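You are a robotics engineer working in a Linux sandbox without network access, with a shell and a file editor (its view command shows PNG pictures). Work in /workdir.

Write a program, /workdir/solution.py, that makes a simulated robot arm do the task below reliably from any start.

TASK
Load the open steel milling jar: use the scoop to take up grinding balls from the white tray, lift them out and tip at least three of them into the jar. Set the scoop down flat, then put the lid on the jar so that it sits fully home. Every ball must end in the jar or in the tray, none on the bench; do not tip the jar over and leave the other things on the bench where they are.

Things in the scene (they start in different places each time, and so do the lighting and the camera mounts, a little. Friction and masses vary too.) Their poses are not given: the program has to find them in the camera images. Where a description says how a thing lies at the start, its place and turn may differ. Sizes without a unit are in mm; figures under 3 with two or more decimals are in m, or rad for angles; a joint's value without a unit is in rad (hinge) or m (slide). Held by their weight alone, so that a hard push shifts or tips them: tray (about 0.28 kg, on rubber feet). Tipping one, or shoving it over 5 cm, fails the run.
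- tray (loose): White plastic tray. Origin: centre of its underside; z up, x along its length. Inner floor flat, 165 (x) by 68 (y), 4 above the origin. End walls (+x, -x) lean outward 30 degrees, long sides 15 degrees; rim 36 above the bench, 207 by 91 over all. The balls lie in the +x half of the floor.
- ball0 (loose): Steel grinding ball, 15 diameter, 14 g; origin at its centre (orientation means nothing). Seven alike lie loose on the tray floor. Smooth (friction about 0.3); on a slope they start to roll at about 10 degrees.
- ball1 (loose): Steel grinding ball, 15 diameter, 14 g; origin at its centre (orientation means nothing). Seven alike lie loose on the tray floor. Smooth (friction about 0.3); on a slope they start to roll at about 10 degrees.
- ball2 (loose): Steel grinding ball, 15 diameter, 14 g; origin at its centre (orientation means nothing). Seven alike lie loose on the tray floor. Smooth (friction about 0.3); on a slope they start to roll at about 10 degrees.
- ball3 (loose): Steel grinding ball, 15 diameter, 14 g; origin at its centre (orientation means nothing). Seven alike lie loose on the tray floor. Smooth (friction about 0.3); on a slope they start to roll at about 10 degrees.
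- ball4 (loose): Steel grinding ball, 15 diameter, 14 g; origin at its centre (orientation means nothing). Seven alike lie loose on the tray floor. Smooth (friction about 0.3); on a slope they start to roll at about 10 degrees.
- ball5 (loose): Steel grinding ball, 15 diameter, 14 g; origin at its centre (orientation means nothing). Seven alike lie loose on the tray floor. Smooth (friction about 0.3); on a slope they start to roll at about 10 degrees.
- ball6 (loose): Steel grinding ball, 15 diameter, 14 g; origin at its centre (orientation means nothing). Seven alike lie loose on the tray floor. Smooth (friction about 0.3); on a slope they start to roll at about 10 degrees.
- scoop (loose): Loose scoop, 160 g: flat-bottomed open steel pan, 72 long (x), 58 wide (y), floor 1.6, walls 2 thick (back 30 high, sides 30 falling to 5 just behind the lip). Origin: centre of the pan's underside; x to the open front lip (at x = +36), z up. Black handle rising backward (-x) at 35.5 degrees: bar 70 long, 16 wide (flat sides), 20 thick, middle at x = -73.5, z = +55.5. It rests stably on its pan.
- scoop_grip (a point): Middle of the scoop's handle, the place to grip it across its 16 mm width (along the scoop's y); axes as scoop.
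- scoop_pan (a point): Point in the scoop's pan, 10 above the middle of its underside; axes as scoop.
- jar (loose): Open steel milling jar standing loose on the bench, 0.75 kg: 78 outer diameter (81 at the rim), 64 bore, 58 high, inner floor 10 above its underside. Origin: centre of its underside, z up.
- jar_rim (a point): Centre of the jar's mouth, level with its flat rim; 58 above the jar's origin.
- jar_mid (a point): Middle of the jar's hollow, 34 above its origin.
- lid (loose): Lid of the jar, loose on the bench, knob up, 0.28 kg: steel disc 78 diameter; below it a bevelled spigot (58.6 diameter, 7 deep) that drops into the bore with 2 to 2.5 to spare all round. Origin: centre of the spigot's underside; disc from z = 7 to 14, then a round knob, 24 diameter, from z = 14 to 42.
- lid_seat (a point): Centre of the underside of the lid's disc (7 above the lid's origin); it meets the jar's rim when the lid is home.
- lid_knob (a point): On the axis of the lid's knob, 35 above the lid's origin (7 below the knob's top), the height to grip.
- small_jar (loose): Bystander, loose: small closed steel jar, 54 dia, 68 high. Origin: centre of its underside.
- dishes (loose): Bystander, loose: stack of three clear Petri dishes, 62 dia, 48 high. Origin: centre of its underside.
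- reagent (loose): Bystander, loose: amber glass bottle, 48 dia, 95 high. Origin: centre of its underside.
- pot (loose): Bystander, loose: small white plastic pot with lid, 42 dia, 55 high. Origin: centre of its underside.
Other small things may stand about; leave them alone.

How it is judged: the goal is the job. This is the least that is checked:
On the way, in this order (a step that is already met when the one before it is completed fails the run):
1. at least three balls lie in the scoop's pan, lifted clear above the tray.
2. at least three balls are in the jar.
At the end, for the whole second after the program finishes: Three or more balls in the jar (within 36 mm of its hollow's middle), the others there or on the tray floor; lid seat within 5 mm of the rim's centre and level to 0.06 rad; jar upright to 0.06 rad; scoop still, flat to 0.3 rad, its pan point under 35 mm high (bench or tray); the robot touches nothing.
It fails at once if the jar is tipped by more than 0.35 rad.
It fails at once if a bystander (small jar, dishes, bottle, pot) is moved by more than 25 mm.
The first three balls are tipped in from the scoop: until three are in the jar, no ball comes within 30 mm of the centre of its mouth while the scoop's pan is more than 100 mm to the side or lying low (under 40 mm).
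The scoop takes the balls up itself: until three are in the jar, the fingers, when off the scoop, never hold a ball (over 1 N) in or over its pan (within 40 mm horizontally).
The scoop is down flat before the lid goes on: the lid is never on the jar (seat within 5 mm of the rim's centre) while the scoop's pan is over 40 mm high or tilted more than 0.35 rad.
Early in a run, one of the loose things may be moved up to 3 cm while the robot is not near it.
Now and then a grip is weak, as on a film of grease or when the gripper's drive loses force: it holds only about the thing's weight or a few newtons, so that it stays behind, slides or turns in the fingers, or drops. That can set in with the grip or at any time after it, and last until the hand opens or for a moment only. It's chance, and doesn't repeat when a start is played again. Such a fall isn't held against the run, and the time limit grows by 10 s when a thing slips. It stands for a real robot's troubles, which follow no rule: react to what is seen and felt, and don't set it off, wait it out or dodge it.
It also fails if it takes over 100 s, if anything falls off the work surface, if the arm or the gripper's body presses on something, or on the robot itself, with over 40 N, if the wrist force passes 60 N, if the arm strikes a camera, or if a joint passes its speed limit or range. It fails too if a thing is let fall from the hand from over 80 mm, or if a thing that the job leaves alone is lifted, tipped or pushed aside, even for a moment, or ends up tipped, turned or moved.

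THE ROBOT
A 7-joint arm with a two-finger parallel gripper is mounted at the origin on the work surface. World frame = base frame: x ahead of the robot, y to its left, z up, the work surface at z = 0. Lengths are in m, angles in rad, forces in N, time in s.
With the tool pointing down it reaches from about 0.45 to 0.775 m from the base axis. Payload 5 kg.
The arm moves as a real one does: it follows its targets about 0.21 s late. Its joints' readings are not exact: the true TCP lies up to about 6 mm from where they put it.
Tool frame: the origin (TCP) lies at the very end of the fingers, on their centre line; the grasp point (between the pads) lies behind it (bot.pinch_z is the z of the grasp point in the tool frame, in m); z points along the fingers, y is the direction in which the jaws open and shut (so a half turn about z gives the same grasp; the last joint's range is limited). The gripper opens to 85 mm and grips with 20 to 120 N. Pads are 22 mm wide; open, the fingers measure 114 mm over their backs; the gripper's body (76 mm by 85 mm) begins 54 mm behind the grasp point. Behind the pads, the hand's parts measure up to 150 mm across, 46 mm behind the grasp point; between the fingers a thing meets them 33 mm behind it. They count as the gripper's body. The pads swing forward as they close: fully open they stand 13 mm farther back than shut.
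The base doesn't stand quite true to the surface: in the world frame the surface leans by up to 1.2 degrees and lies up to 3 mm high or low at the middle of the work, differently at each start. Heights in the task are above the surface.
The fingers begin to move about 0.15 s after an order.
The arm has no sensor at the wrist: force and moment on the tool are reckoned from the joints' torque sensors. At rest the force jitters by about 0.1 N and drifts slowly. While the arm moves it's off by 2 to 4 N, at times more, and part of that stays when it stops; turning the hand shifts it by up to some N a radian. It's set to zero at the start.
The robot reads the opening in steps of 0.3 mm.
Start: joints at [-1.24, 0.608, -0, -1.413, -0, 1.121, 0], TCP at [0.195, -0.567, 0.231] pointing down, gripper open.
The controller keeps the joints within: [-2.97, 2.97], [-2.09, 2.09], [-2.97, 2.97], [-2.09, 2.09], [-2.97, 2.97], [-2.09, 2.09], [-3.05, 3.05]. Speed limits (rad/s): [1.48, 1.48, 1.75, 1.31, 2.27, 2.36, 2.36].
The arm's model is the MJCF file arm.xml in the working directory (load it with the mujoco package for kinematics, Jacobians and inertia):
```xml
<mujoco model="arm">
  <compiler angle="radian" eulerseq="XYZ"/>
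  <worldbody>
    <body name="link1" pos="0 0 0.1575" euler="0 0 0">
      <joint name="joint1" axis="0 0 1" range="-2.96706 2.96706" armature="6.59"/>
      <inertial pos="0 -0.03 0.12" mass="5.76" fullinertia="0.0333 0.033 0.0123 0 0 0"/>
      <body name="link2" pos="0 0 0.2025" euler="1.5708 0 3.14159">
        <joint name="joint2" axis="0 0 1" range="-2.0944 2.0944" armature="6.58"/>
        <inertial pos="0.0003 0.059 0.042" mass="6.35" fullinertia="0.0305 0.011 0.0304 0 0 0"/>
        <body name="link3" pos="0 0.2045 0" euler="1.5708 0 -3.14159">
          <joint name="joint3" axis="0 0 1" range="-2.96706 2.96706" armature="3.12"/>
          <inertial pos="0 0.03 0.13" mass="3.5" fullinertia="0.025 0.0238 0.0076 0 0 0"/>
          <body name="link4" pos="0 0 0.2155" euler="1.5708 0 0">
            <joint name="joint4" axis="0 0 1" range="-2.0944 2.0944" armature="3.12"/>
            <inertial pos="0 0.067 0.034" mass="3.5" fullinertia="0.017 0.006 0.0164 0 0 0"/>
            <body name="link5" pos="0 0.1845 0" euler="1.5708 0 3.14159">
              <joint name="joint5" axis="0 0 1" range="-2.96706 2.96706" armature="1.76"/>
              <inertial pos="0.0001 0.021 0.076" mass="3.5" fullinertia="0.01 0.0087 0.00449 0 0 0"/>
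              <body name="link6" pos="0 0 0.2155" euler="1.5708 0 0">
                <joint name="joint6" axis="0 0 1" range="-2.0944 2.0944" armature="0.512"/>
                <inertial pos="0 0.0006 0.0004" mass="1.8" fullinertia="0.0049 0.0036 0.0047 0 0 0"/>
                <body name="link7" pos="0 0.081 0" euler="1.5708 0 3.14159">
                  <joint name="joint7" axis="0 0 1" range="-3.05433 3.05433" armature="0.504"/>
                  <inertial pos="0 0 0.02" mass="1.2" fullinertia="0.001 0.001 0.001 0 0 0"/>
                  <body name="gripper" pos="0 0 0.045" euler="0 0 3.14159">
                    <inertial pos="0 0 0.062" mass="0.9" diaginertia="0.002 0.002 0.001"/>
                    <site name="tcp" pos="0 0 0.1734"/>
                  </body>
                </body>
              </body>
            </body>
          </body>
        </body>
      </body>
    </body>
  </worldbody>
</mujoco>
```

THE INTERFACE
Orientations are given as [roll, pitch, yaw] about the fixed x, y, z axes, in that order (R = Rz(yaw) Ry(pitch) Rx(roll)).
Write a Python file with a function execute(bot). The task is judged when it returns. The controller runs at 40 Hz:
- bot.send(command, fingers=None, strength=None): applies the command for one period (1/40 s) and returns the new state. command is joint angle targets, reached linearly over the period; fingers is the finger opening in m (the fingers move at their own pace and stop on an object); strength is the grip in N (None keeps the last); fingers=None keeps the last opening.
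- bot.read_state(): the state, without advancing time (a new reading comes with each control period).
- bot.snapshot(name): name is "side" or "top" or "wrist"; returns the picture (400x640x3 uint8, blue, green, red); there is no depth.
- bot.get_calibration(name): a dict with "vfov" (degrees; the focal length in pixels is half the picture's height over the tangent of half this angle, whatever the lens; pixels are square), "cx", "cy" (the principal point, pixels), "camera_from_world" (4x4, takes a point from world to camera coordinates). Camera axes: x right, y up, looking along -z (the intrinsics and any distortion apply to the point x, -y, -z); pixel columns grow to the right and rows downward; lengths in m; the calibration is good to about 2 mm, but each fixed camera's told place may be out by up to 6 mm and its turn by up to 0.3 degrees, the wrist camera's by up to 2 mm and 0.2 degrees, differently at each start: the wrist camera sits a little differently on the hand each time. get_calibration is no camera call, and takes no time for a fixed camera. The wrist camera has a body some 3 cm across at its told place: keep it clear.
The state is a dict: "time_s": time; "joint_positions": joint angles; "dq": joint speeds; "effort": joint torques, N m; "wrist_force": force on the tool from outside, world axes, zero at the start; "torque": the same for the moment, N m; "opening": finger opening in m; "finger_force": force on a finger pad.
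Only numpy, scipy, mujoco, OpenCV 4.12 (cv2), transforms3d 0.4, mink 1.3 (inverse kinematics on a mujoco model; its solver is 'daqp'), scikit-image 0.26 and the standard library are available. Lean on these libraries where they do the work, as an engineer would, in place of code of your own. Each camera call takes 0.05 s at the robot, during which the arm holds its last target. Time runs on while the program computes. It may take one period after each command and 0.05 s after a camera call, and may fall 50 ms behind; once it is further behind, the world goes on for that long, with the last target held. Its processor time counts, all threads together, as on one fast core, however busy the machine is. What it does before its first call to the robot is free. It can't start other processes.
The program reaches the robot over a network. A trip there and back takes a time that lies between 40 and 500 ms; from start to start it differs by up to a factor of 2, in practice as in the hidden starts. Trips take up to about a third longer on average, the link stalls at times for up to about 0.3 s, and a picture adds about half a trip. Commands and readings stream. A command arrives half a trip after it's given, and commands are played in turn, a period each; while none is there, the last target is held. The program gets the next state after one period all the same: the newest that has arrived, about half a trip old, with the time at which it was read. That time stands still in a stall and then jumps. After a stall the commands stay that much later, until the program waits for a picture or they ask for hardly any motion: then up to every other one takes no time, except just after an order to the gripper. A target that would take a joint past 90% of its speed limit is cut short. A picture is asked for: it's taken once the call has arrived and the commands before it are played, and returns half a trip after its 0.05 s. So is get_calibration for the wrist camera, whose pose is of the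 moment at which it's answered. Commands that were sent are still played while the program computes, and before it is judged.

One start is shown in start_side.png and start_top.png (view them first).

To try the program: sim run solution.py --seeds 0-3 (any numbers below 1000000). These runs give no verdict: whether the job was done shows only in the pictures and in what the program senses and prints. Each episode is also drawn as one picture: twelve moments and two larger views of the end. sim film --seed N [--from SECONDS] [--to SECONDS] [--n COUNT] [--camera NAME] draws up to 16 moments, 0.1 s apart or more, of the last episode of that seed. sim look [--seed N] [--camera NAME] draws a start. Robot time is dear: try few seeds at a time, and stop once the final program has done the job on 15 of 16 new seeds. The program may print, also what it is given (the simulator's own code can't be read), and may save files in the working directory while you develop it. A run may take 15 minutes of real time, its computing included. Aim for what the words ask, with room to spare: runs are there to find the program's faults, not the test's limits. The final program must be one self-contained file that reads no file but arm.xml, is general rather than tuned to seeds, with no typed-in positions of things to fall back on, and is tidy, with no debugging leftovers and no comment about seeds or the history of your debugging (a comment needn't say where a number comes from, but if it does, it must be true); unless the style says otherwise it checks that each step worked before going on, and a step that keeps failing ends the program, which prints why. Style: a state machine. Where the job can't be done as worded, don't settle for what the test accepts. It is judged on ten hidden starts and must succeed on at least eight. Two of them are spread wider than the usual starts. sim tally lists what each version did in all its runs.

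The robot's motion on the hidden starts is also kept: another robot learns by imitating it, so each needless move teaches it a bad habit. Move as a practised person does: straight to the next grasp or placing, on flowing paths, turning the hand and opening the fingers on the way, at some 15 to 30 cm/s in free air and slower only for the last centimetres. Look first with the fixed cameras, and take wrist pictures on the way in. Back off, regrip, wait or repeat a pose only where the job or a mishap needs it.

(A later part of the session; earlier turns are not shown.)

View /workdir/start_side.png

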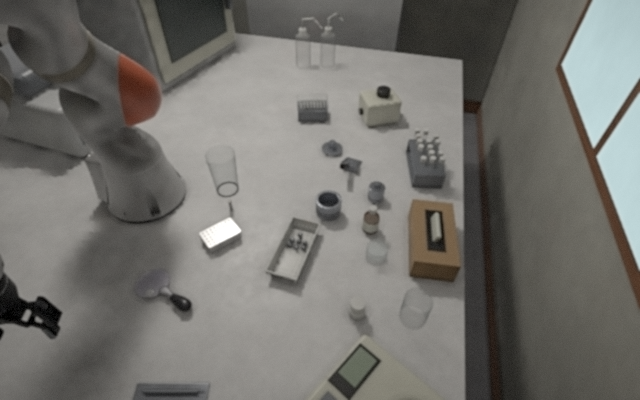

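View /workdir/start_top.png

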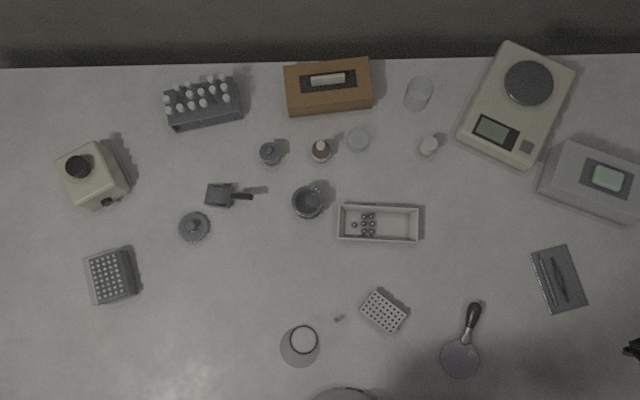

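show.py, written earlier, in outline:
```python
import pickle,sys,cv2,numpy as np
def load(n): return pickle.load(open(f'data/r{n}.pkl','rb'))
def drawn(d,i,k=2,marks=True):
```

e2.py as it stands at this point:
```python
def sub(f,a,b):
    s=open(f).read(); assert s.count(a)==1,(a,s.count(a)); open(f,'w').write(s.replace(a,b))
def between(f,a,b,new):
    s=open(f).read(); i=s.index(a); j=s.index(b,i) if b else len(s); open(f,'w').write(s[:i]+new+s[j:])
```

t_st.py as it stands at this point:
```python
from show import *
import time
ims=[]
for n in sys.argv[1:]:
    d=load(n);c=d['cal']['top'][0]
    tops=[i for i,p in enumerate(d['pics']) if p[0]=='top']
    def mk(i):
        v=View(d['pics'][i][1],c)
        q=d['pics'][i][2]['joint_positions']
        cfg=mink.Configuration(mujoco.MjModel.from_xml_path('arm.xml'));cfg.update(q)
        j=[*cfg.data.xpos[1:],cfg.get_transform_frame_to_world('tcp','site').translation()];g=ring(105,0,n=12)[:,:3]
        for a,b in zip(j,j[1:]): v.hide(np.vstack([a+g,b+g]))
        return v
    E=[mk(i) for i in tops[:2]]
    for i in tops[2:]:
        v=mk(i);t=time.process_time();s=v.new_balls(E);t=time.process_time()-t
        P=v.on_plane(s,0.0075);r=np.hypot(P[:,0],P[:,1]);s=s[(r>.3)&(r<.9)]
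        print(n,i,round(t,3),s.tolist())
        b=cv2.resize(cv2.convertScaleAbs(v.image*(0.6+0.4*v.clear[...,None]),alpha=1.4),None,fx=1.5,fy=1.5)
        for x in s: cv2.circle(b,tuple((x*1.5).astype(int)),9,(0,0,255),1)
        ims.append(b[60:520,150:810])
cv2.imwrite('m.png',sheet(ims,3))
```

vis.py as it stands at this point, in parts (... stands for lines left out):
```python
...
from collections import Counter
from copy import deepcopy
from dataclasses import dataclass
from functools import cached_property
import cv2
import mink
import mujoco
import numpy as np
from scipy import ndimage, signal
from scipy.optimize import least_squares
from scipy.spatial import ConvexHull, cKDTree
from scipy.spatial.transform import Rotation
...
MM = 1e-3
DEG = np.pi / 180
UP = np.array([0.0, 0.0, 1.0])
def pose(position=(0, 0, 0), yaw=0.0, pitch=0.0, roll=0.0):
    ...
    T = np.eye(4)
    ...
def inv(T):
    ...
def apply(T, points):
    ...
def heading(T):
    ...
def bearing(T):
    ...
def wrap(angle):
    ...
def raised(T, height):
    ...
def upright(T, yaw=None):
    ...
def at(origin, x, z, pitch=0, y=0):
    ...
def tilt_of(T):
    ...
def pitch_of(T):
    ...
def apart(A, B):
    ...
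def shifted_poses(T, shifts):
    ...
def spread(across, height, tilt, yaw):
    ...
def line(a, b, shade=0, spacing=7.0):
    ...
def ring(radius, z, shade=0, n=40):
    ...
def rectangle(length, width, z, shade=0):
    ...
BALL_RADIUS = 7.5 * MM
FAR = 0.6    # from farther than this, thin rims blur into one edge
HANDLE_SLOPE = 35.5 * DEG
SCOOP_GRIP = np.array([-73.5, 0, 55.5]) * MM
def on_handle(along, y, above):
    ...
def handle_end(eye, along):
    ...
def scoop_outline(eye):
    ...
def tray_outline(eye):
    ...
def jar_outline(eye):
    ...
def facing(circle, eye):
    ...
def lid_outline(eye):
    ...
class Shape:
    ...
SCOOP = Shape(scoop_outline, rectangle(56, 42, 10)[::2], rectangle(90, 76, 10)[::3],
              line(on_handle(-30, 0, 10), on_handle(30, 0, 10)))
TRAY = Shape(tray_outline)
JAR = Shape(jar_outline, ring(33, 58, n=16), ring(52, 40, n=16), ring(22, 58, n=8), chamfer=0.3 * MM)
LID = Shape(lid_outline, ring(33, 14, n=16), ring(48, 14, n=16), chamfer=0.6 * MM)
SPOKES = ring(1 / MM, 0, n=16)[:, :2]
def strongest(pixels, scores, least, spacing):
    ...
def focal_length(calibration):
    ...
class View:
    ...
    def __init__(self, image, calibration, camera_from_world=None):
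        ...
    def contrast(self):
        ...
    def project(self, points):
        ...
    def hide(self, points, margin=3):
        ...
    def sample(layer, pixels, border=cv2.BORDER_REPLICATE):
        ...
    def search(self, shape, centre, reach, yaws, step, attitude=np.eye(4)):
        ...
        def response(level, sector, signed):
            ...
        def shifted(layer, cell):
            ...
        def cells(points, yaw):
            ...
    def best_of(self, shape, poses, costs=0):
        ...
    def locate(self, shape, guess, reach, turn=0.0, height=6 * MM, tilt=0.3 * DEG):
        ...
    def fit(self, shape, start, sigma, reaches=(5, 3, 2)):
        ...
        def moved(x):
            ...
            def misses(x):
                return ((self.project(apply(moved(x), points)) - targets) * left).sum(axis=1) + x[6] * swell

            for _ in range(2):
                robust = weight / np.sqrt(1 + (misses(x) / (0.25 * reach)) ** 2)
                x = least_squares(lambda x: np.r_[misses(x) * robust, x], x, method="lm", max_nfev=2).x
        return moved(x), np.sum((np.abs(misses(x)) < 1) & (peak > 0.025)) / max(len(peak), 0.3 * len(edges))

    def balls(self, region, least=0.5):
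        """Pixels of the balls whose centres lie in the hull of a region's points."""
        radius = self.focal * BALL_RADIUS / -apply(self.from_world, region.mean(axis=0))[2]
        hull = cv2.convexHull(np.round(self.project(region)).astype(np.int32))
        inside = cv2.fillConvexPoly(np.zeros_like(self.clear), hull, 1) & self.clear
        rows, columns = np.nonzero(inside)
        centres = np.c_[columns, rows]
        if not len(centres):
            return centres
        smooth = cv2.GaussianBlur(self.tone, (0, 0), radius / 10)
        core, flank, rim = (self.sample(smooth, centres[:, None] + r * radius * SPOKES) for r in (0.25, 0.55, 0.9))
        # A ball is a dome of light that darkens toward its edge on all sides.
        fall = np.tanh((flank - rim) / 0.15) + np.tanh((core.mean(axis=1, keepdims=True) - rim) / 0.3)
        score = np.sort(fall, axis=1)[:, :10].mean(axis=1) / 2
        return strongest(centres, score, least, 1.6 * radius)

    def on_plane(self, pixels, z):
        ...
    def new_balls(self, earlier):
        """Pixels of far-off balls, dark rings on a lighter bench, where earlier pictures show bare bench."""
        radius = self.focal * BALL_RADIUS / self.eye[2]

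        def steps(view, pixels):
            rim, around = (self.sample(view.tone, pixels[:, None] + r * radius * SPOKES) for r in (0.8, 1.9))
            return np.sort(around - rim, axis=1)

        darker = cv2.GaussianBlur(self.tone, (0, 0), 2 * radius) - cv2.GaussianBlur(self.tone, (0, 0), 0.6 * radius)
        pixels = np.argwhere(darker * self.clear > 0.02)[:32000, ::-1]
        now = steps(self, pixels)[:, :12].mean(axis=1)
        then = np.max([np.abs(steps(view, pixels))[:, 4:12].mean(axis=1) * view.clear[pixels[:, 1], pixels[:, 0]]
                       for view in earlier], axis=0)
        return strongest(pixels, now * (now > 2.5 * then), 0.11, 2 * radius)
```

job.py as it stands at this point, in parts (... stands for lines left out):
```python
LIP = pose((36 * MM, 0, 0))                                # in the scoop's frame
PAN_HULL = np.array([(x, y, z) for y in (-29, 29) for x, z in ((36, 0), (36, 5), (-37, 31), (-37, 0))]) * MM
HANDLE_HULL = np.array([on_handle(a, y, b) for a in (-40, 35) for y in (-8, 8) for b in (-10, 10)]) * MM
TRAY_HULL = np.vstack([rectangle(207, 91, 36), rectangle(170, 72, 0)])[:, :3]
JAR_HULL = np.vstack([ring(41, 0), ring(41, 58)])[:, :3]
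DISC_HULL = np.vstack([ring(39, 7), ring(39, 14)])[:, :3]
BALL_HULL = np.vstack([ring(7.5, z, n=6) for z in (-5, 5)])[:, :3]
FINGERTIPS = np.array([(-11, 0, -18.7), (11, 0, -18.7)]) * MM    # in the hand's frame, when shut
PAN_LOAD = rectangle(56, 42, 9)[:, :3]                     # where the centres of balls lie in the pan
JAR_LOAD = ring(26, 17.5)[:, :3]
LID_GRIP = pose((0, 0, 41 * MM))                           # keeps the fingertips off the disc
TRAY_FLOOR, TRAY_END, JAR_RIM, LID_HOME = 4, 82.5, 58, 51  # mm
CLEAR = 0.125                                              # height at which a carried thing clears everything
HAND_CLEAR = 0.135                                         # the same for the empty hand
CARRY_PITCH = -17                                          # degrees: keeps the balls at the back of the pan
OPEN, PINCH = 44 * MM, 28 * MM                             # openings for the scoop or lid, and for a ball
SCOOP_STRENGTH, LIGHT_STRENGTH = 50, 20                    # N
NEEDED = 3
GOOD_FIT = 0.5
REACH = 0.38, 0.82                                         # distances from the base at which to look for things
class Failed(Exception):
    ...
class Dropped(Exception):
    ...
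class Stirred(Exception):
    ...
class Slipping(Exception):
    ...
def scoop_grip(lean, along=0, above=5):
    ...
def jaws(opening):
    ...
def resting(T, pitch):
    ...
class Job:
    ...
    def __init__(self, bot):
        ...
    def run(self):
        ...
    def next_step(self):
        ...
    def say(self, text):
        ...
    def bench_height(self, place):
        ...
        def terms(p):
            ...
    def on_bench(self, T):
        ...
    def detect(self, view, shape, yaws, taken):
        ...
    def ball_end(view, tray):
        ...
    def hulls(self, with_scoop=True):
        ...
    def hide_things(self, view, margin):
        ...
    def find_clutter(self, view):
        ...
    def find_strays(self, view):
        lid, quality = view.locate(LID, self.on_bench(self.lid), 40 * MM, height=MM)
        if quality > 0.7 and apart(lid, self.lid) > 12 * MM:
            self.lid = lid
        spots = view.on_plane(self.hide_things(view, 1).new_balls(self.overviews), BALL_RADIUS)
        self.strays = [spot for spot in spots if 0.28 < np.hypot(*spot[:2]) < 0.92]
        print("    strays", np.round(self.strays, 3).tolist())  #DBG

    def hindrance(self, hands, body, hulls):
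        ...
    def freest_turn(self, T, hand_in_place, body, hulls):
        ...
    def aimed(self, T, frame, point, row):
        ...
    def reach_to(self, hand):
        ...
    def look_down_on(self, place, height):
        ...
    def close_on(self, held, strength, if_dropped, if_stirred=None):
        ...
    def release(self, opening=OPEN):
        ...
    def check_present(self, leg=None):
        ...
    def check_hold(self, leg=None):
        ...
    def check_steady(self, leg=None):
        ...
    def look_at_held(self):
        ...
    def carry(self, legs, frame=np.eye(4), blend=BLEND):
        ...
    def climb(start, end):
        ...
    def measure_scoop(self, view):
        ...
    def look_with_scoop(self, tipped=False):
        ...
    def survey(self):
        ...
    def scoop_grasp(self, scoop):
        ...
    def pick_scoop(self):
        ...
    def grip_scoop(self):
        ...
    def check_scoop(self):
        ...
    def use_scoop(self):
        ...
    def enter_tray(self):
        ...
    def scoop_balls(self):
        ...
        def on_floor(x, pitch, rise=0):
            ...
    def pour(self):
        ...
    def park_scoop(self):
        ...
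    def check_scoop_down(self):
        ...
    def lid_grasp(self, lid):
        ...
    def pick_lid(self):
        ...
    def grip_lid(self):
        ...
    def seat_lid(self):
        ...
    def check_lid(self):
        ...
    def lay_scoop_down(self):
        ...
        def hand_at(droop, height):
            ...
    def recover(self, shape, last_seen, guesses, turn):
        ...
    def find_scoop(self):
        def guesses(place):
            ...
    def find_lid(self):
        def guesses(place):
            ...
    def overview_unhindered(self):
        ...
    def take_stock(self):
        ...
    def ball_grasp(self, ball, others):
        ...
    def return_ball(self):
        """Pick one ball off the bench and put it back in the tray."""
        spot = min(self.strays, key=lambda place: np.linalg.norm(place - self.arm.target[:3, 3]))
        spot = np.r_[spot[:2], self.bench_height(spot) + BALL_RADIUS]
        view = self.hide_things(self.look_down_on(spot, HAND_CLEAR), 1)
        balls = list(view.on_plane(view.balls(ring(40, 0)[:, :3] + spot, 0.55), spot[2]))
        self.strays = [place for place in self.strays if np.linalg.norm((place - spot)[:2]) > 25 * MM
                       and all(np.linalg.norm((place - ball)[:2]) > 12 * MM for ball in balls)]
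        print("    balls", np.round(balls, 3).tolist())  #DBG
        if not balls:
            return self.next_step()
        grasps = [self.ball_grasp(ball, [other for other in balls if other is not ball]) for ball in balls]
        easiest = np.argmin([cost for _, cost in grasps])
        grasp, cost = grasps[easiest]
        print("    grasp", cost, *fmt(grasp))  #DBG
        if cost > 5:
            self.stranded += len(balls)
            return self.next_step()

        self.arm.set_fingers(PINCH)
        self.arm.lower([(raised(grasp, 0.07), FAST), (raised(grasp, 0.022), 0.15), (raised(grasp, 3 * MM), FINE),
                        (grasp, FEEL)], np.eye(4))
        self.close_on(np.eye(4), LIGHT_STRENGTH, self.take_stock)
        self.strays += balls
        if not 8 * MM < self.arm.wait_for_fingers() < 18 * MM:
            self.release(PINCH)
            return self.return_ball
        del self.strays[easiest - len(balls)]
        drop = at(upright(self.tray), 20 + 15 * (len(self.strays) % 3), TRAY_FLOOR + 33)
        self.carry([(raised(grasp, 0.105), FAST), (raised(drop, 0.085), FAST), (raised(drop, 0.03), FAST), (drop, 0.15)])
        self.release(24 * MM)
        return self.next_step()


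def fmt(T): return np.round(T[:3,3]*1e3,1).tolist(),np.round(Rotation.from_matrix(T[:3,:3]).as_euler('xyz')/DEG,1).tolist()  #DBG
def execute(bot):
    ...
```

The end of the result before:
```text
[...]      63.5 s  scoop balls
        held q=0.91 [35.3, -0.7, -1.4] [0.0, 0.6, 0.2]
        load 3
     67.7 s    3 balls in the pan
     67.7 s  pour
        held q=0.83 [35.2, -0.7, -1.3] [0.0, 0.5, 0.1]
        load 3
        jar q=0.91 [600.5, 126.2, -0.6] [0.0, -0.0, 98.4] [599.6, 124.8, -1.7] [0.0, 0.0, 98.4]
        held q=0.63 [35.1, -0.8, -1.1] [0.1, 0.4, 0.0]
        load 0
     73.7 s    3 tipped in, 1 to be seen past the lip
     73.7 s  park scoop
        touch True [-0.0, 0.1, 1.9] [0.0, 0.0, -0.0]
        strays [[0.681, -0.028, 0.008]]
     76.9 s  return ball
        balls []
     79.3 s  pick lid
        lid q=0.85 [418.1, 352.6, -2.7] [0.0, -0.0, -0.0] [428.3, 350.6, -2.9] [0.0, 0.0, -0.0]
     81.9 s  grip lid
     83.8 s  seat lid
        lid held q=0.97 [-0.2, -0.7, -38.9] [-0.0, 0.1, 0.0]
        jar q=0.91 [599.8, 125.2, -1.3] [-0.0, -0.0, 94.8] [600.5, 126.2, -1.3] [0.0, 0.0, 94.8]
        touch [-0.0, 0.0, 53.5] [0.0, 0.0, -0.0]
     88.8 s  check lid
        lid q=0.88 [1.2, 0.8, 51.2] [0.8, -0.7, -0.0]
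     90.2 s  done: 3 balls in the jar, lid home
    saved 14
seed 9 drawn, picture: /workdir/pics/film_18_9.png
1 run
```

```bash
cd /workdir && python - <<'EOF'
from show import *
d=load(14)
print([(i,p[0],round(p[2]['time_s'],1)) for i,p in enumerate(d['pics'])])
ims=[drawn(d,i,1,False) for i in range(8,17)]
ims[0]=cv2.resize(ims[0][120:320,160:480],None,fx=2,fy=2,interpolation=2)
cv2.imwrite('m.png',sheet(ims,3))
EOF
```

View /workdir/m.png

```text
[(0, 'top', 0.3), (1, 'wrist', 5.2), (2, 'top', 7.0), (3, 'wrist', 11.1), (4, 'wrist', 16.7), (5, 'wrist', 18.4), (6, 'wrist', 19.8), (7, 'wrist', 21.9), (8, 'top', 24.8), (9, 'wrist', 27.4), (10, 'wrist', 34.7), (11, 'wrist', 35.9), (12, 'wrist', 37.5), (13, 'wrist', 39.2), (14, 'wrist', 46.2), (15, 'wrist', 47.7), (16, 'wrist', 55.1), (17, 'wrist', 58.2), (18, 'wrist', 60.4), (19, 'wrist', 67.7), (20, 'wrist', 70.4), (21, 'wrist', 73.7), (22, 'top', 76.7), (23, 'wrist', 79.3), (24, 'wrist', 81.9), (25, 'wrist', 86.3), (26, 'wrist', 90.2)]
```

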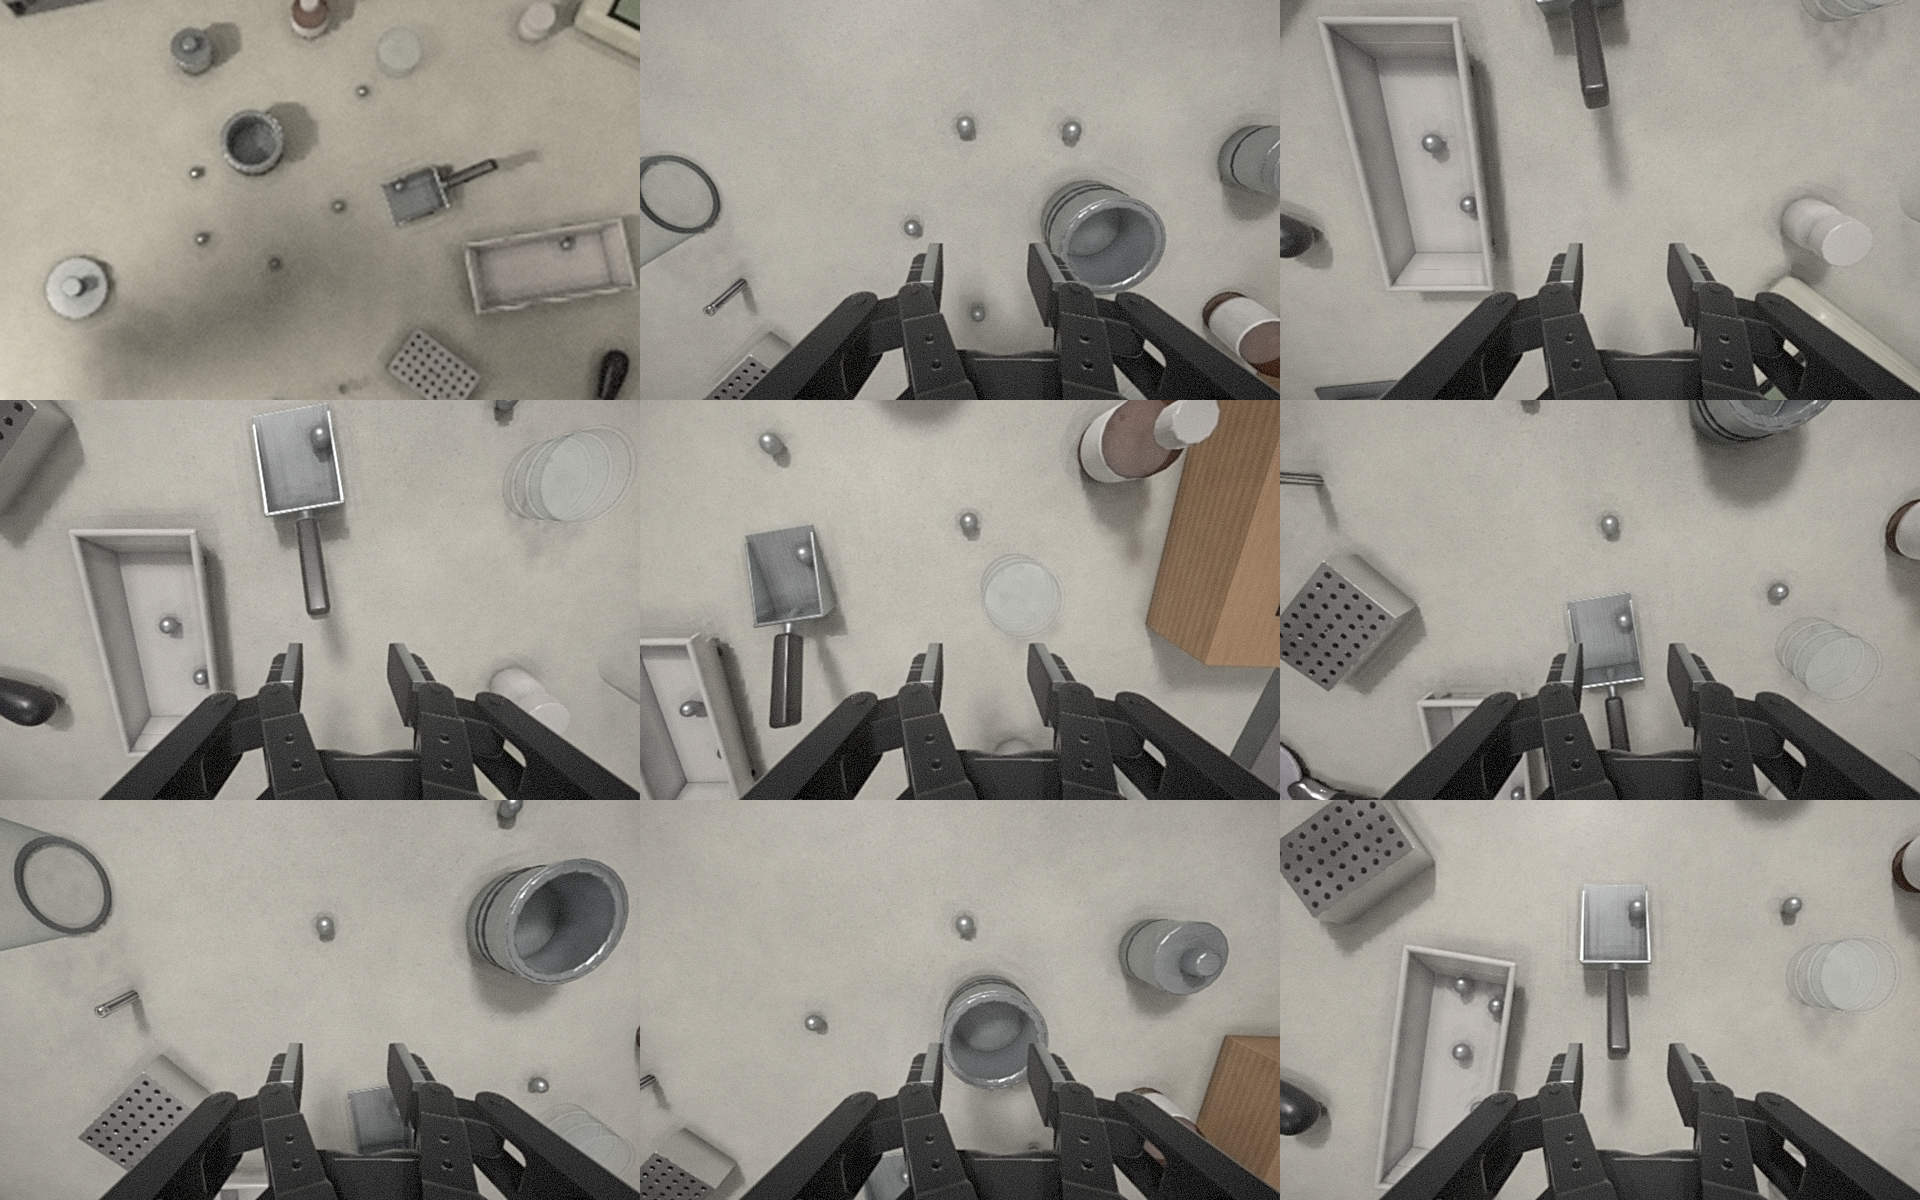

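```bash
cd /workdir && cat > t_wb.py <<'EOF'
from show import *
ims=[]
for n,ids in ((14,(9,10,11,12,13,14,15,16,23)),(12,(9,10,11))):
  d=load(n);cal,st=d['cal']['wrist']
  for i in ids:
    v=View(d['pics'][i][1],cal);g=9
    v.clear[235:,:]=0
    r=v.focal*BALL_RADIUS/0.245
    P=np.argwhere(v.clear[:,150:500]>0)[:,::-1]+(150,0)
    out=[]
    S=cv2.GaussianBlur(v.tone,(0,0),r/10)
    sc=[]
    for k in range(0,len(P),30000):
        p=P[k:k+30000]
        core,flank,rim,around=(v.sample(S,p[:,None]+s*r*SPOKES) for s in(0.25,0.55,0.85,1.5))
        dome=np.sort(np.tanh((flank-rim)/.15)+np.tanh((core.mean(1,keepdims=True)-rim)/.3),1)[:,:10].mean(1)/2
        ringy=np.sort(np.tanh((around-rim)/.3),1)[:,:12].mean(1)
        sc.append(np.c_[dome,ringy])
    sc=np.vstack(sc);tot=sc.min(1)
    b=cv2.resize(v.image[:240,150:500],None,fx=1.8,fy=1.8)
    for x in strongest(P,tot,0.12,1.6*r):
        j=np.flatnonzero((P==x).all(1))[0];out.append((x.tolist(),np.round(sc[j],2).tolist()))
        cv2.circle(b,tuple(((x-(150,0))*1.8).astype(int)),int(r*1.8),(0,0,255),1);cv2.putText(b,'%.2f %.2f'%tuple(sc[j]),tuple(((x-(140,0))*1.8).astype(int)),0,.5,(255,0,0),1)
    print(n,i,round(r,1),out);ims.append(b)
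cv2.imwrite('m.png',sheet(ims,3))
EOF
python t_wb.py
```

View /workdir/m.png

```text
14 9 9.2 [([431, 131], [0.6399999856948853, 0.6100000143051147]), ([325, 126], [0.6000000238418579, 0.5600000023841858]), ([272, 227], [0.28999999165534973, 0.7099999785423279])]
14 10 9.2 [([152, 143], [0.5799999833106995, 0.5299999713897705]), ([188, 204], [0.33000001311302185, 0.6800000071525574])]
14 11 9.2 [([168, 225], [0.6100000143051147, 0.7099999785423279]), ([317, 206], [0.3799999952316284, 0.18000000715255737]), ([328, 91], [0.1599999964237213, 0.2199999988079071]), ([307, 129], [0.20000000298023224, 0.1599999964237213]), ([318, 33], [0.6100000143051147, 0.1599999964237213]), ([291, 124], [0.12999999523162842, 0.18000000715255737])]
14 12 9.2 [([328, 121], [0.5799999833106995, 0.550000011920929]), ([161, 152], [0.6800000071525574, 0.1599999964237213]), ([175, 162], [0.1599999964237213, 0.2199999988079071])]
14 13 9.2 [([499, 191], [0.699999988079071, 0.6800000071525574]), ([329, 125], [0.49000000953674316, 0.49000000953674316]), ([344, 220], [0.6299999952316284, 0.4699999988079071])]
14 14 9.2 [([324, 126], [0.49000000953674316, 0.5299999713897705])]
14 15 9.2 [([324, 125], [0.5400000214576721, 0.550000011920929]), ([173, 222], [0.44999998807907104, 0.6299999952316284])]
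14 16 9.2 [([183, 184], [0.5899999737739563, 0.4099999964237213]), ([356, 107], [0.4399999976158142, 0.4000000059604645]), ([216, 205], [0.25, 0.5099999904632568]), ([336, 179], [0.1599999964237213, 0.23999999463558197]), ([337, 205], [0.20999999344348907, 0.12999999523162842])]
14 23 9.2 [([328, 121], [0.5899999737739563, 0.6000000238418579])]
12 9 9.2 [([323, 119], [0.5600000023841858, 0.6000000238418579])]
12 10 9.2 [([220, 207], [0.6499999761581421, 0.6499999761581421]), ([229, 152], [0.6600000262260437, 0.5699999928474426]), ([237, 216], [0.6000000238418579, 0.5400000214576721]), ([321, 48], [0.1899999976158142, 0.18000000715255737]), ([374, 38], [0.18000000715255737, 0.17000000178813934]), ([341, 73], [0.20000000298023224, 0.17000000178813934]), ([373, 53], [0.17000000178813934, 0.17000000178813934]), ([356, 76], [0.12999999523162842, 0.17000000178813934])]
12 11 9.2 [([169, 122], [0.6200000047683716, 0.44999998807907104]), ([174, 54], [0.6700000166893005, 0.3199999928474426]), ([187, 133], [0.5799999833106995, 0.25]), ([325, 16], [0.2199999988079071, 0.14000000059604645])]
```

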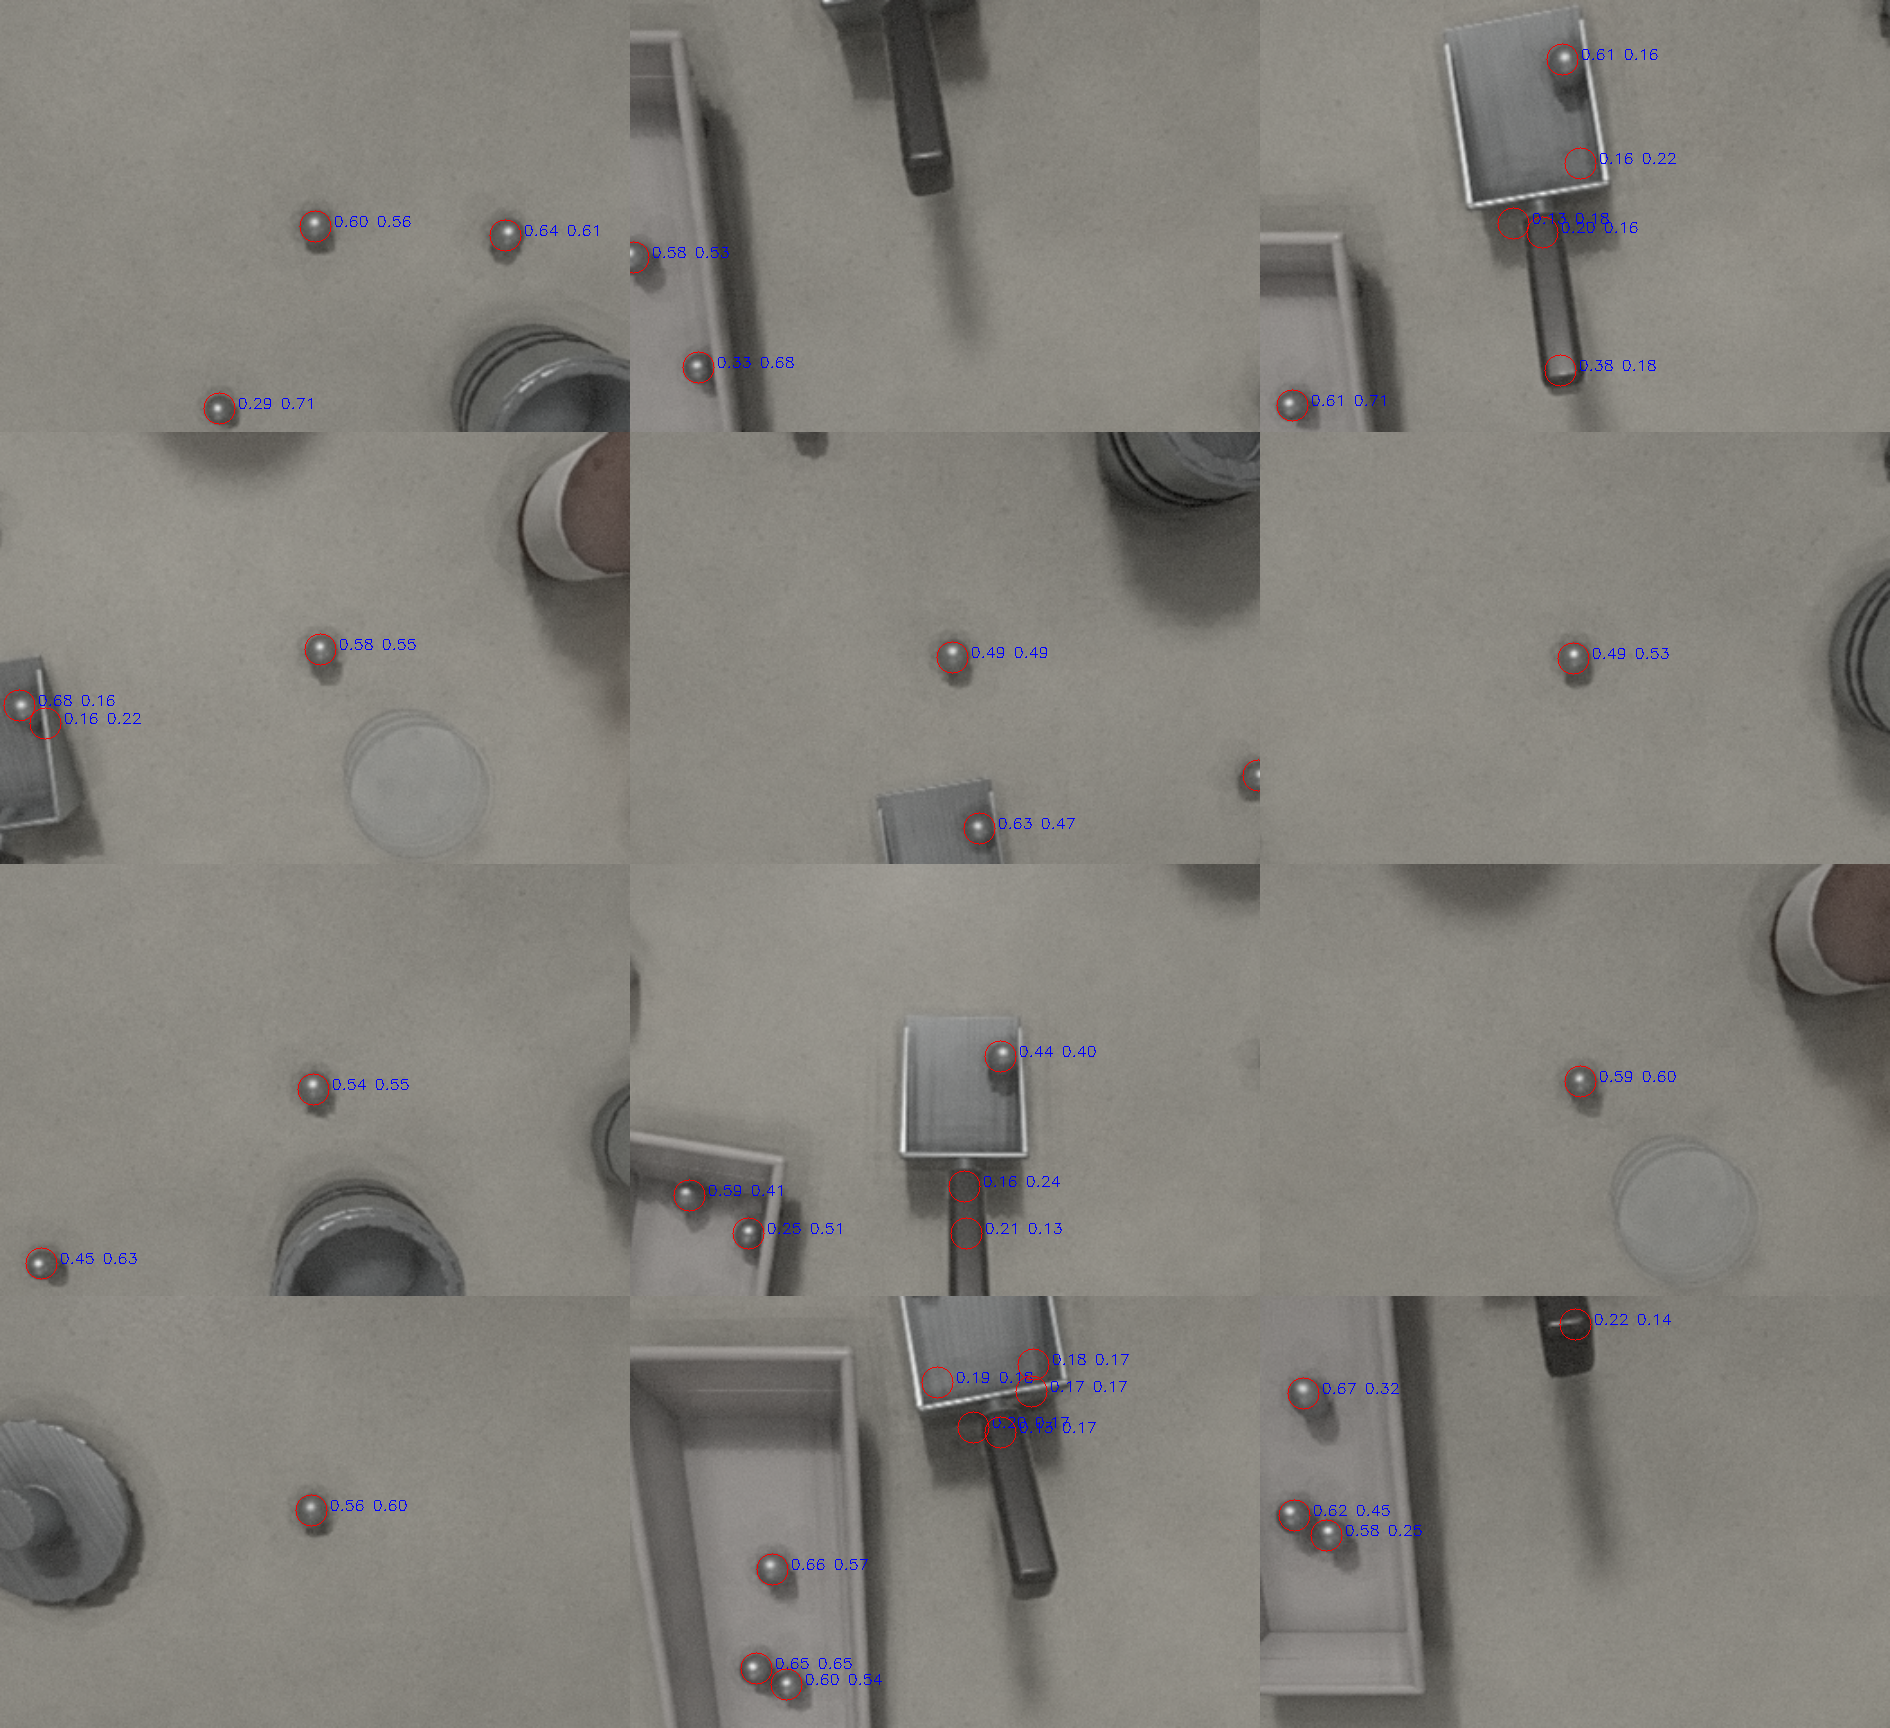

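```bash
cd /workdir && python - <<'EOF'
from e2 import *
sub('vis.py','def balls(self, region, least=0.5):','def balls(self, region, least=0.5, on_light=False):')
between('vis.py','        core, flank, rim = (self.sample(smooth','        return strongest(centres','''        core, flank, rim, around = (self.sample(smooth, centres[:, None] + share * radius * SPOKES)
                                    for share in (0.25, 0.55, 0.9, 1.5))
        # A ball is a dome of light that darkens toward its edge on all sides.
        fall = np.tanh((flank - rim) / 0.15) + np.tanh((core.mean(axis=1, keepdims=True) - rim) / 0.3)
        score = np.sort(fall, axis=1)[:, :10].mean(axis=1) / 2
        if on_light:
            score = (score + np.sort(np.tanh((around - rim) / 0.3), axis=1)[:, :12].mean(axis=1)) / 2
''')
sub('job.py','view.balls(ring(40, 0)[:, :3] + spot, 0.55)','view.balls(ring(40, 0)[:, :3] + spot, 0.33, on_light=True)')
between('job.py','''        lid, quality = view.locate(LID, self.on_bench(self.lid), 40''','        self.strays = [spot for','''        """Note the balls on the bench. The things are found afresh in this picture, to mask them closely."""
        for shape, T, hulls in ((TRAY, self.tray, [TRAY_HULL]), (JAR, self.jar, [JAR_HULL]),
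                                (LID, self.lid, [DISC_HULL]), (SCOOP, self.scoop, [PAN_HULL, HANDLE_HULL])):
            seen, quality = view.locate(shape, T, (40 if shape is LID else 15) * MM, height=MM)
            for hull in hulls:
                view.hide(*((apply(seen, hull), 2) if quality > GOOD_FIT else (apply(T, hull), 5)))
        spots = view.on_plane(view.new_balls(self.overviews), BALL_RADIUS)
''')
EOF
cat vis.py arm.py job.py > build.py
cat > t_st2.py <<'EOF'
from show import *
import time,types
ims=[]
for n in sys.argv[1:]:
    d=load(n);c=d['cal']['top'][0]
    tops=[i for i,p in enumerate(d['pics']) if p[0]=='top']
    def mk(i):
        v=View(d['pics'][i][1],c)
        q=d['pics'][i][2]['joint_positions']
        cfg=mink.Configuration(mujoco.MjModel.from_xml_path('arm.xml'));cfg.update(q)
        j=[*cfg.data.xpos[1:],cfg.get_transform_frame_to_world('tcp','site').translation()];g=ring(105,0,n=12)[:,:3]
        for a,b in zip(j,j[1:]): v.hide(np.vstack([a+g,b+g]))
        return v
    E=[mk(i) for i in tops[:2]]
    for i in tops[2:]:
        v=mk(i);J=Job.__new__(Job);J.overviews=E
        for name in('TRAY','JAR','LID','SCOOP'):
            c_=[x for x in d['notes'] if x[1]==name and x[0]<i and x[4]>.6 and abs(x[3][2,3])<.008]
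            if i==tops[-1] and name=='SCOOP': c_=[x for x in c_ if x[0]==1]
            last=max(x[0] for x in c_);setattr(J,name.lower(),max((x for x in c_ if x[0]==last),key=lambda x:x[4])[3])
        t=time.process_time();J.find_strays(v);t=time.process_time()-t
        print(n,i,round(t,3))
        b=cv2.resize(cv2.convertScaleAbs(v.image*(0.6+0.4*v.clear[...,None]),alpha=1.4),None,fx=1.5,fy=1.5)
        for x in J.strays: cv2.circle(b,tuple((v.project(x)*1.5).astype(int)),9,(0,0,255),1)
        ims.append(b[60:520,150:810])
cv2.imwrite('m.png',sheet(ims,3))
EOF
python t_st2.py 4 5 6 7 8 9 10 12 14
```

```text
    strays []
4 8 0.194
    strays []
5 8 0.145
    strays []
6 8 0.207
    strays []
7 14 0.159
    strays []
8 8 0.172
    strays []
9 8 0.172
    strays []
10 8 0.172
    strays [[0.548, 0.367, 0.008], [0.547, -0.166, 0.008], [0.56, 0.106, 0.008], [0.397, 0.073, 0.008]]
12 8 0.188
    strays []
12 19 0.142
    strays [[0.575, 0.199, 0.008], [0.454, 0.095, 0.008], [0.57, -0.133, 0.008], [0.681, -0.028, 0.008], [0.525, 0.01, 0.008], [0.488, 0.191, 0.008]]
14 8 0.188
    strays [[0.681, -0.028, 0.008]]
14 22 0.14
```

```bash
cd /workdir && python t_st2.py 14 12 >/dev/null; python -c "
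import cv2
m=cv2.imread('m.png');cv2.imwrite('m.png',cv2.resize(cv2.hconcat([m[120:320,330:600],m[120:320,1320+330:1320+600]]),None,fx=3,fy=3,interpolation=2))"
```

View /workdir/m.png

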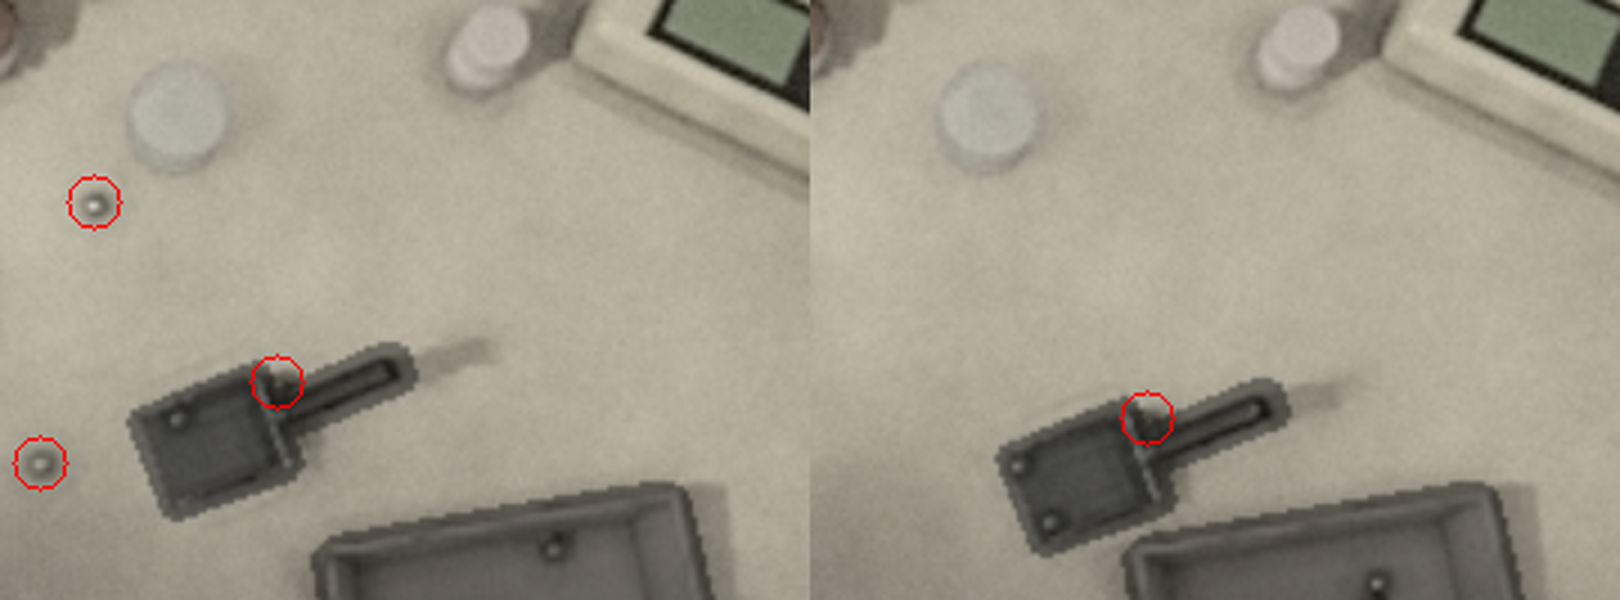

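```bash
cd /workdir && python - <<'EOF'
from e2 import *
sub('vis.py','''        now = steps(self, pixels)[:, :12].mean(axis=1)
''','''        core, rim = (self.sample(self.tone, pixels[:, None] + r * radius * SPOKES) for r in (0.3, 0.8))
        now = np.minimum(steps(self, pixels)[:, :12].mean(axis=1), core.max(axis=1) - np.median(rim, axis=1))
''')
sub('vis.py','dark rings on a lighter bench, where earlier pictures show bare bench.','dark rings about a highlight, where earlier pictures show bare bench.')
sub('vis.py','''        return strongest(pixels, now * (now > 2.5''','''        print([(p.tolist(),round(float(now[(pixels==p).all(1)][0]),2)) for p in strongest(pixels, now * (now > 2.5 * then), 0.07, 2 * radius)])  #TMP
        return strongest(pixels, now * (now > 2.5''')
EOF
cat vis.py arm.py job.py > build.py;python t_st2.py 4 5 6 7 8 9 10 12 14; python t_st.py 3 4 5 6 7 8 9 10 11 | grep '^\[';  sed -i '/#TMP/d' vis.py
```

```text
[]
    strays []
4 8 0.273
[]
    strays []
5 8 0.28
[]
    strays []
6 8 0.271
[]
    strays []
7 14 0.277
[]
    strays []
8 8 0.277
[]
    strays []
9 8 0.224
[]
    strays []
10 8 0.239
[([193, 218], 0.31), ([306, 273], 0.15), ([394, 212], 0.08)]
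    strays [[0.548, 0.367, 0.008], [0.397, 0.073, 0.008]]
12 8 0.306
[]
    strays []
12 19 0.224
[([257, 206], 0.28), ([341, 165], 0.26), ([329, 223], 0.25), ([260, 239], 0.25), ([381, 204], 0.11), ([297, 251], 0.11)]
    strays [[0.575, 0.199, 0.008], [0.681, -0.028, 0.008], [0.525, 0.01, 0.008], [0.488, 0.191, 0.008], [0.572, -0.13, 0.008]]
14 8 0.285
[([341, 165], 0.26)]
    strays [[0.681, -0.028, 0.008]]
14 22 0.238
[([418, 181], 0.24), ([412, 199], 0.1), ([341, 242], 0.1), ([347, 264], 0.07)]
[([403, 202], 0.28), ([288, 201], 0.16), ([400, 197], 0.15)]
[([360, 221], 0.31), ([364, 213], 0.22), ([355, 212], 0.22)]
[([438, 175], 0.35), ([437, 181], 0.28)]
[([418, 249], 0.27), ([415, 254], 0.14)]
[([447, 230], 0.33), ([445, 224], 0.15)]
[([447, 249], 0.28), ([445, 255], 0.25)]
[([427, 177], 0.15), ([418, 170], 0.11)]
[([440, 248], 0.26), ([435, 243], 0.19)]
```

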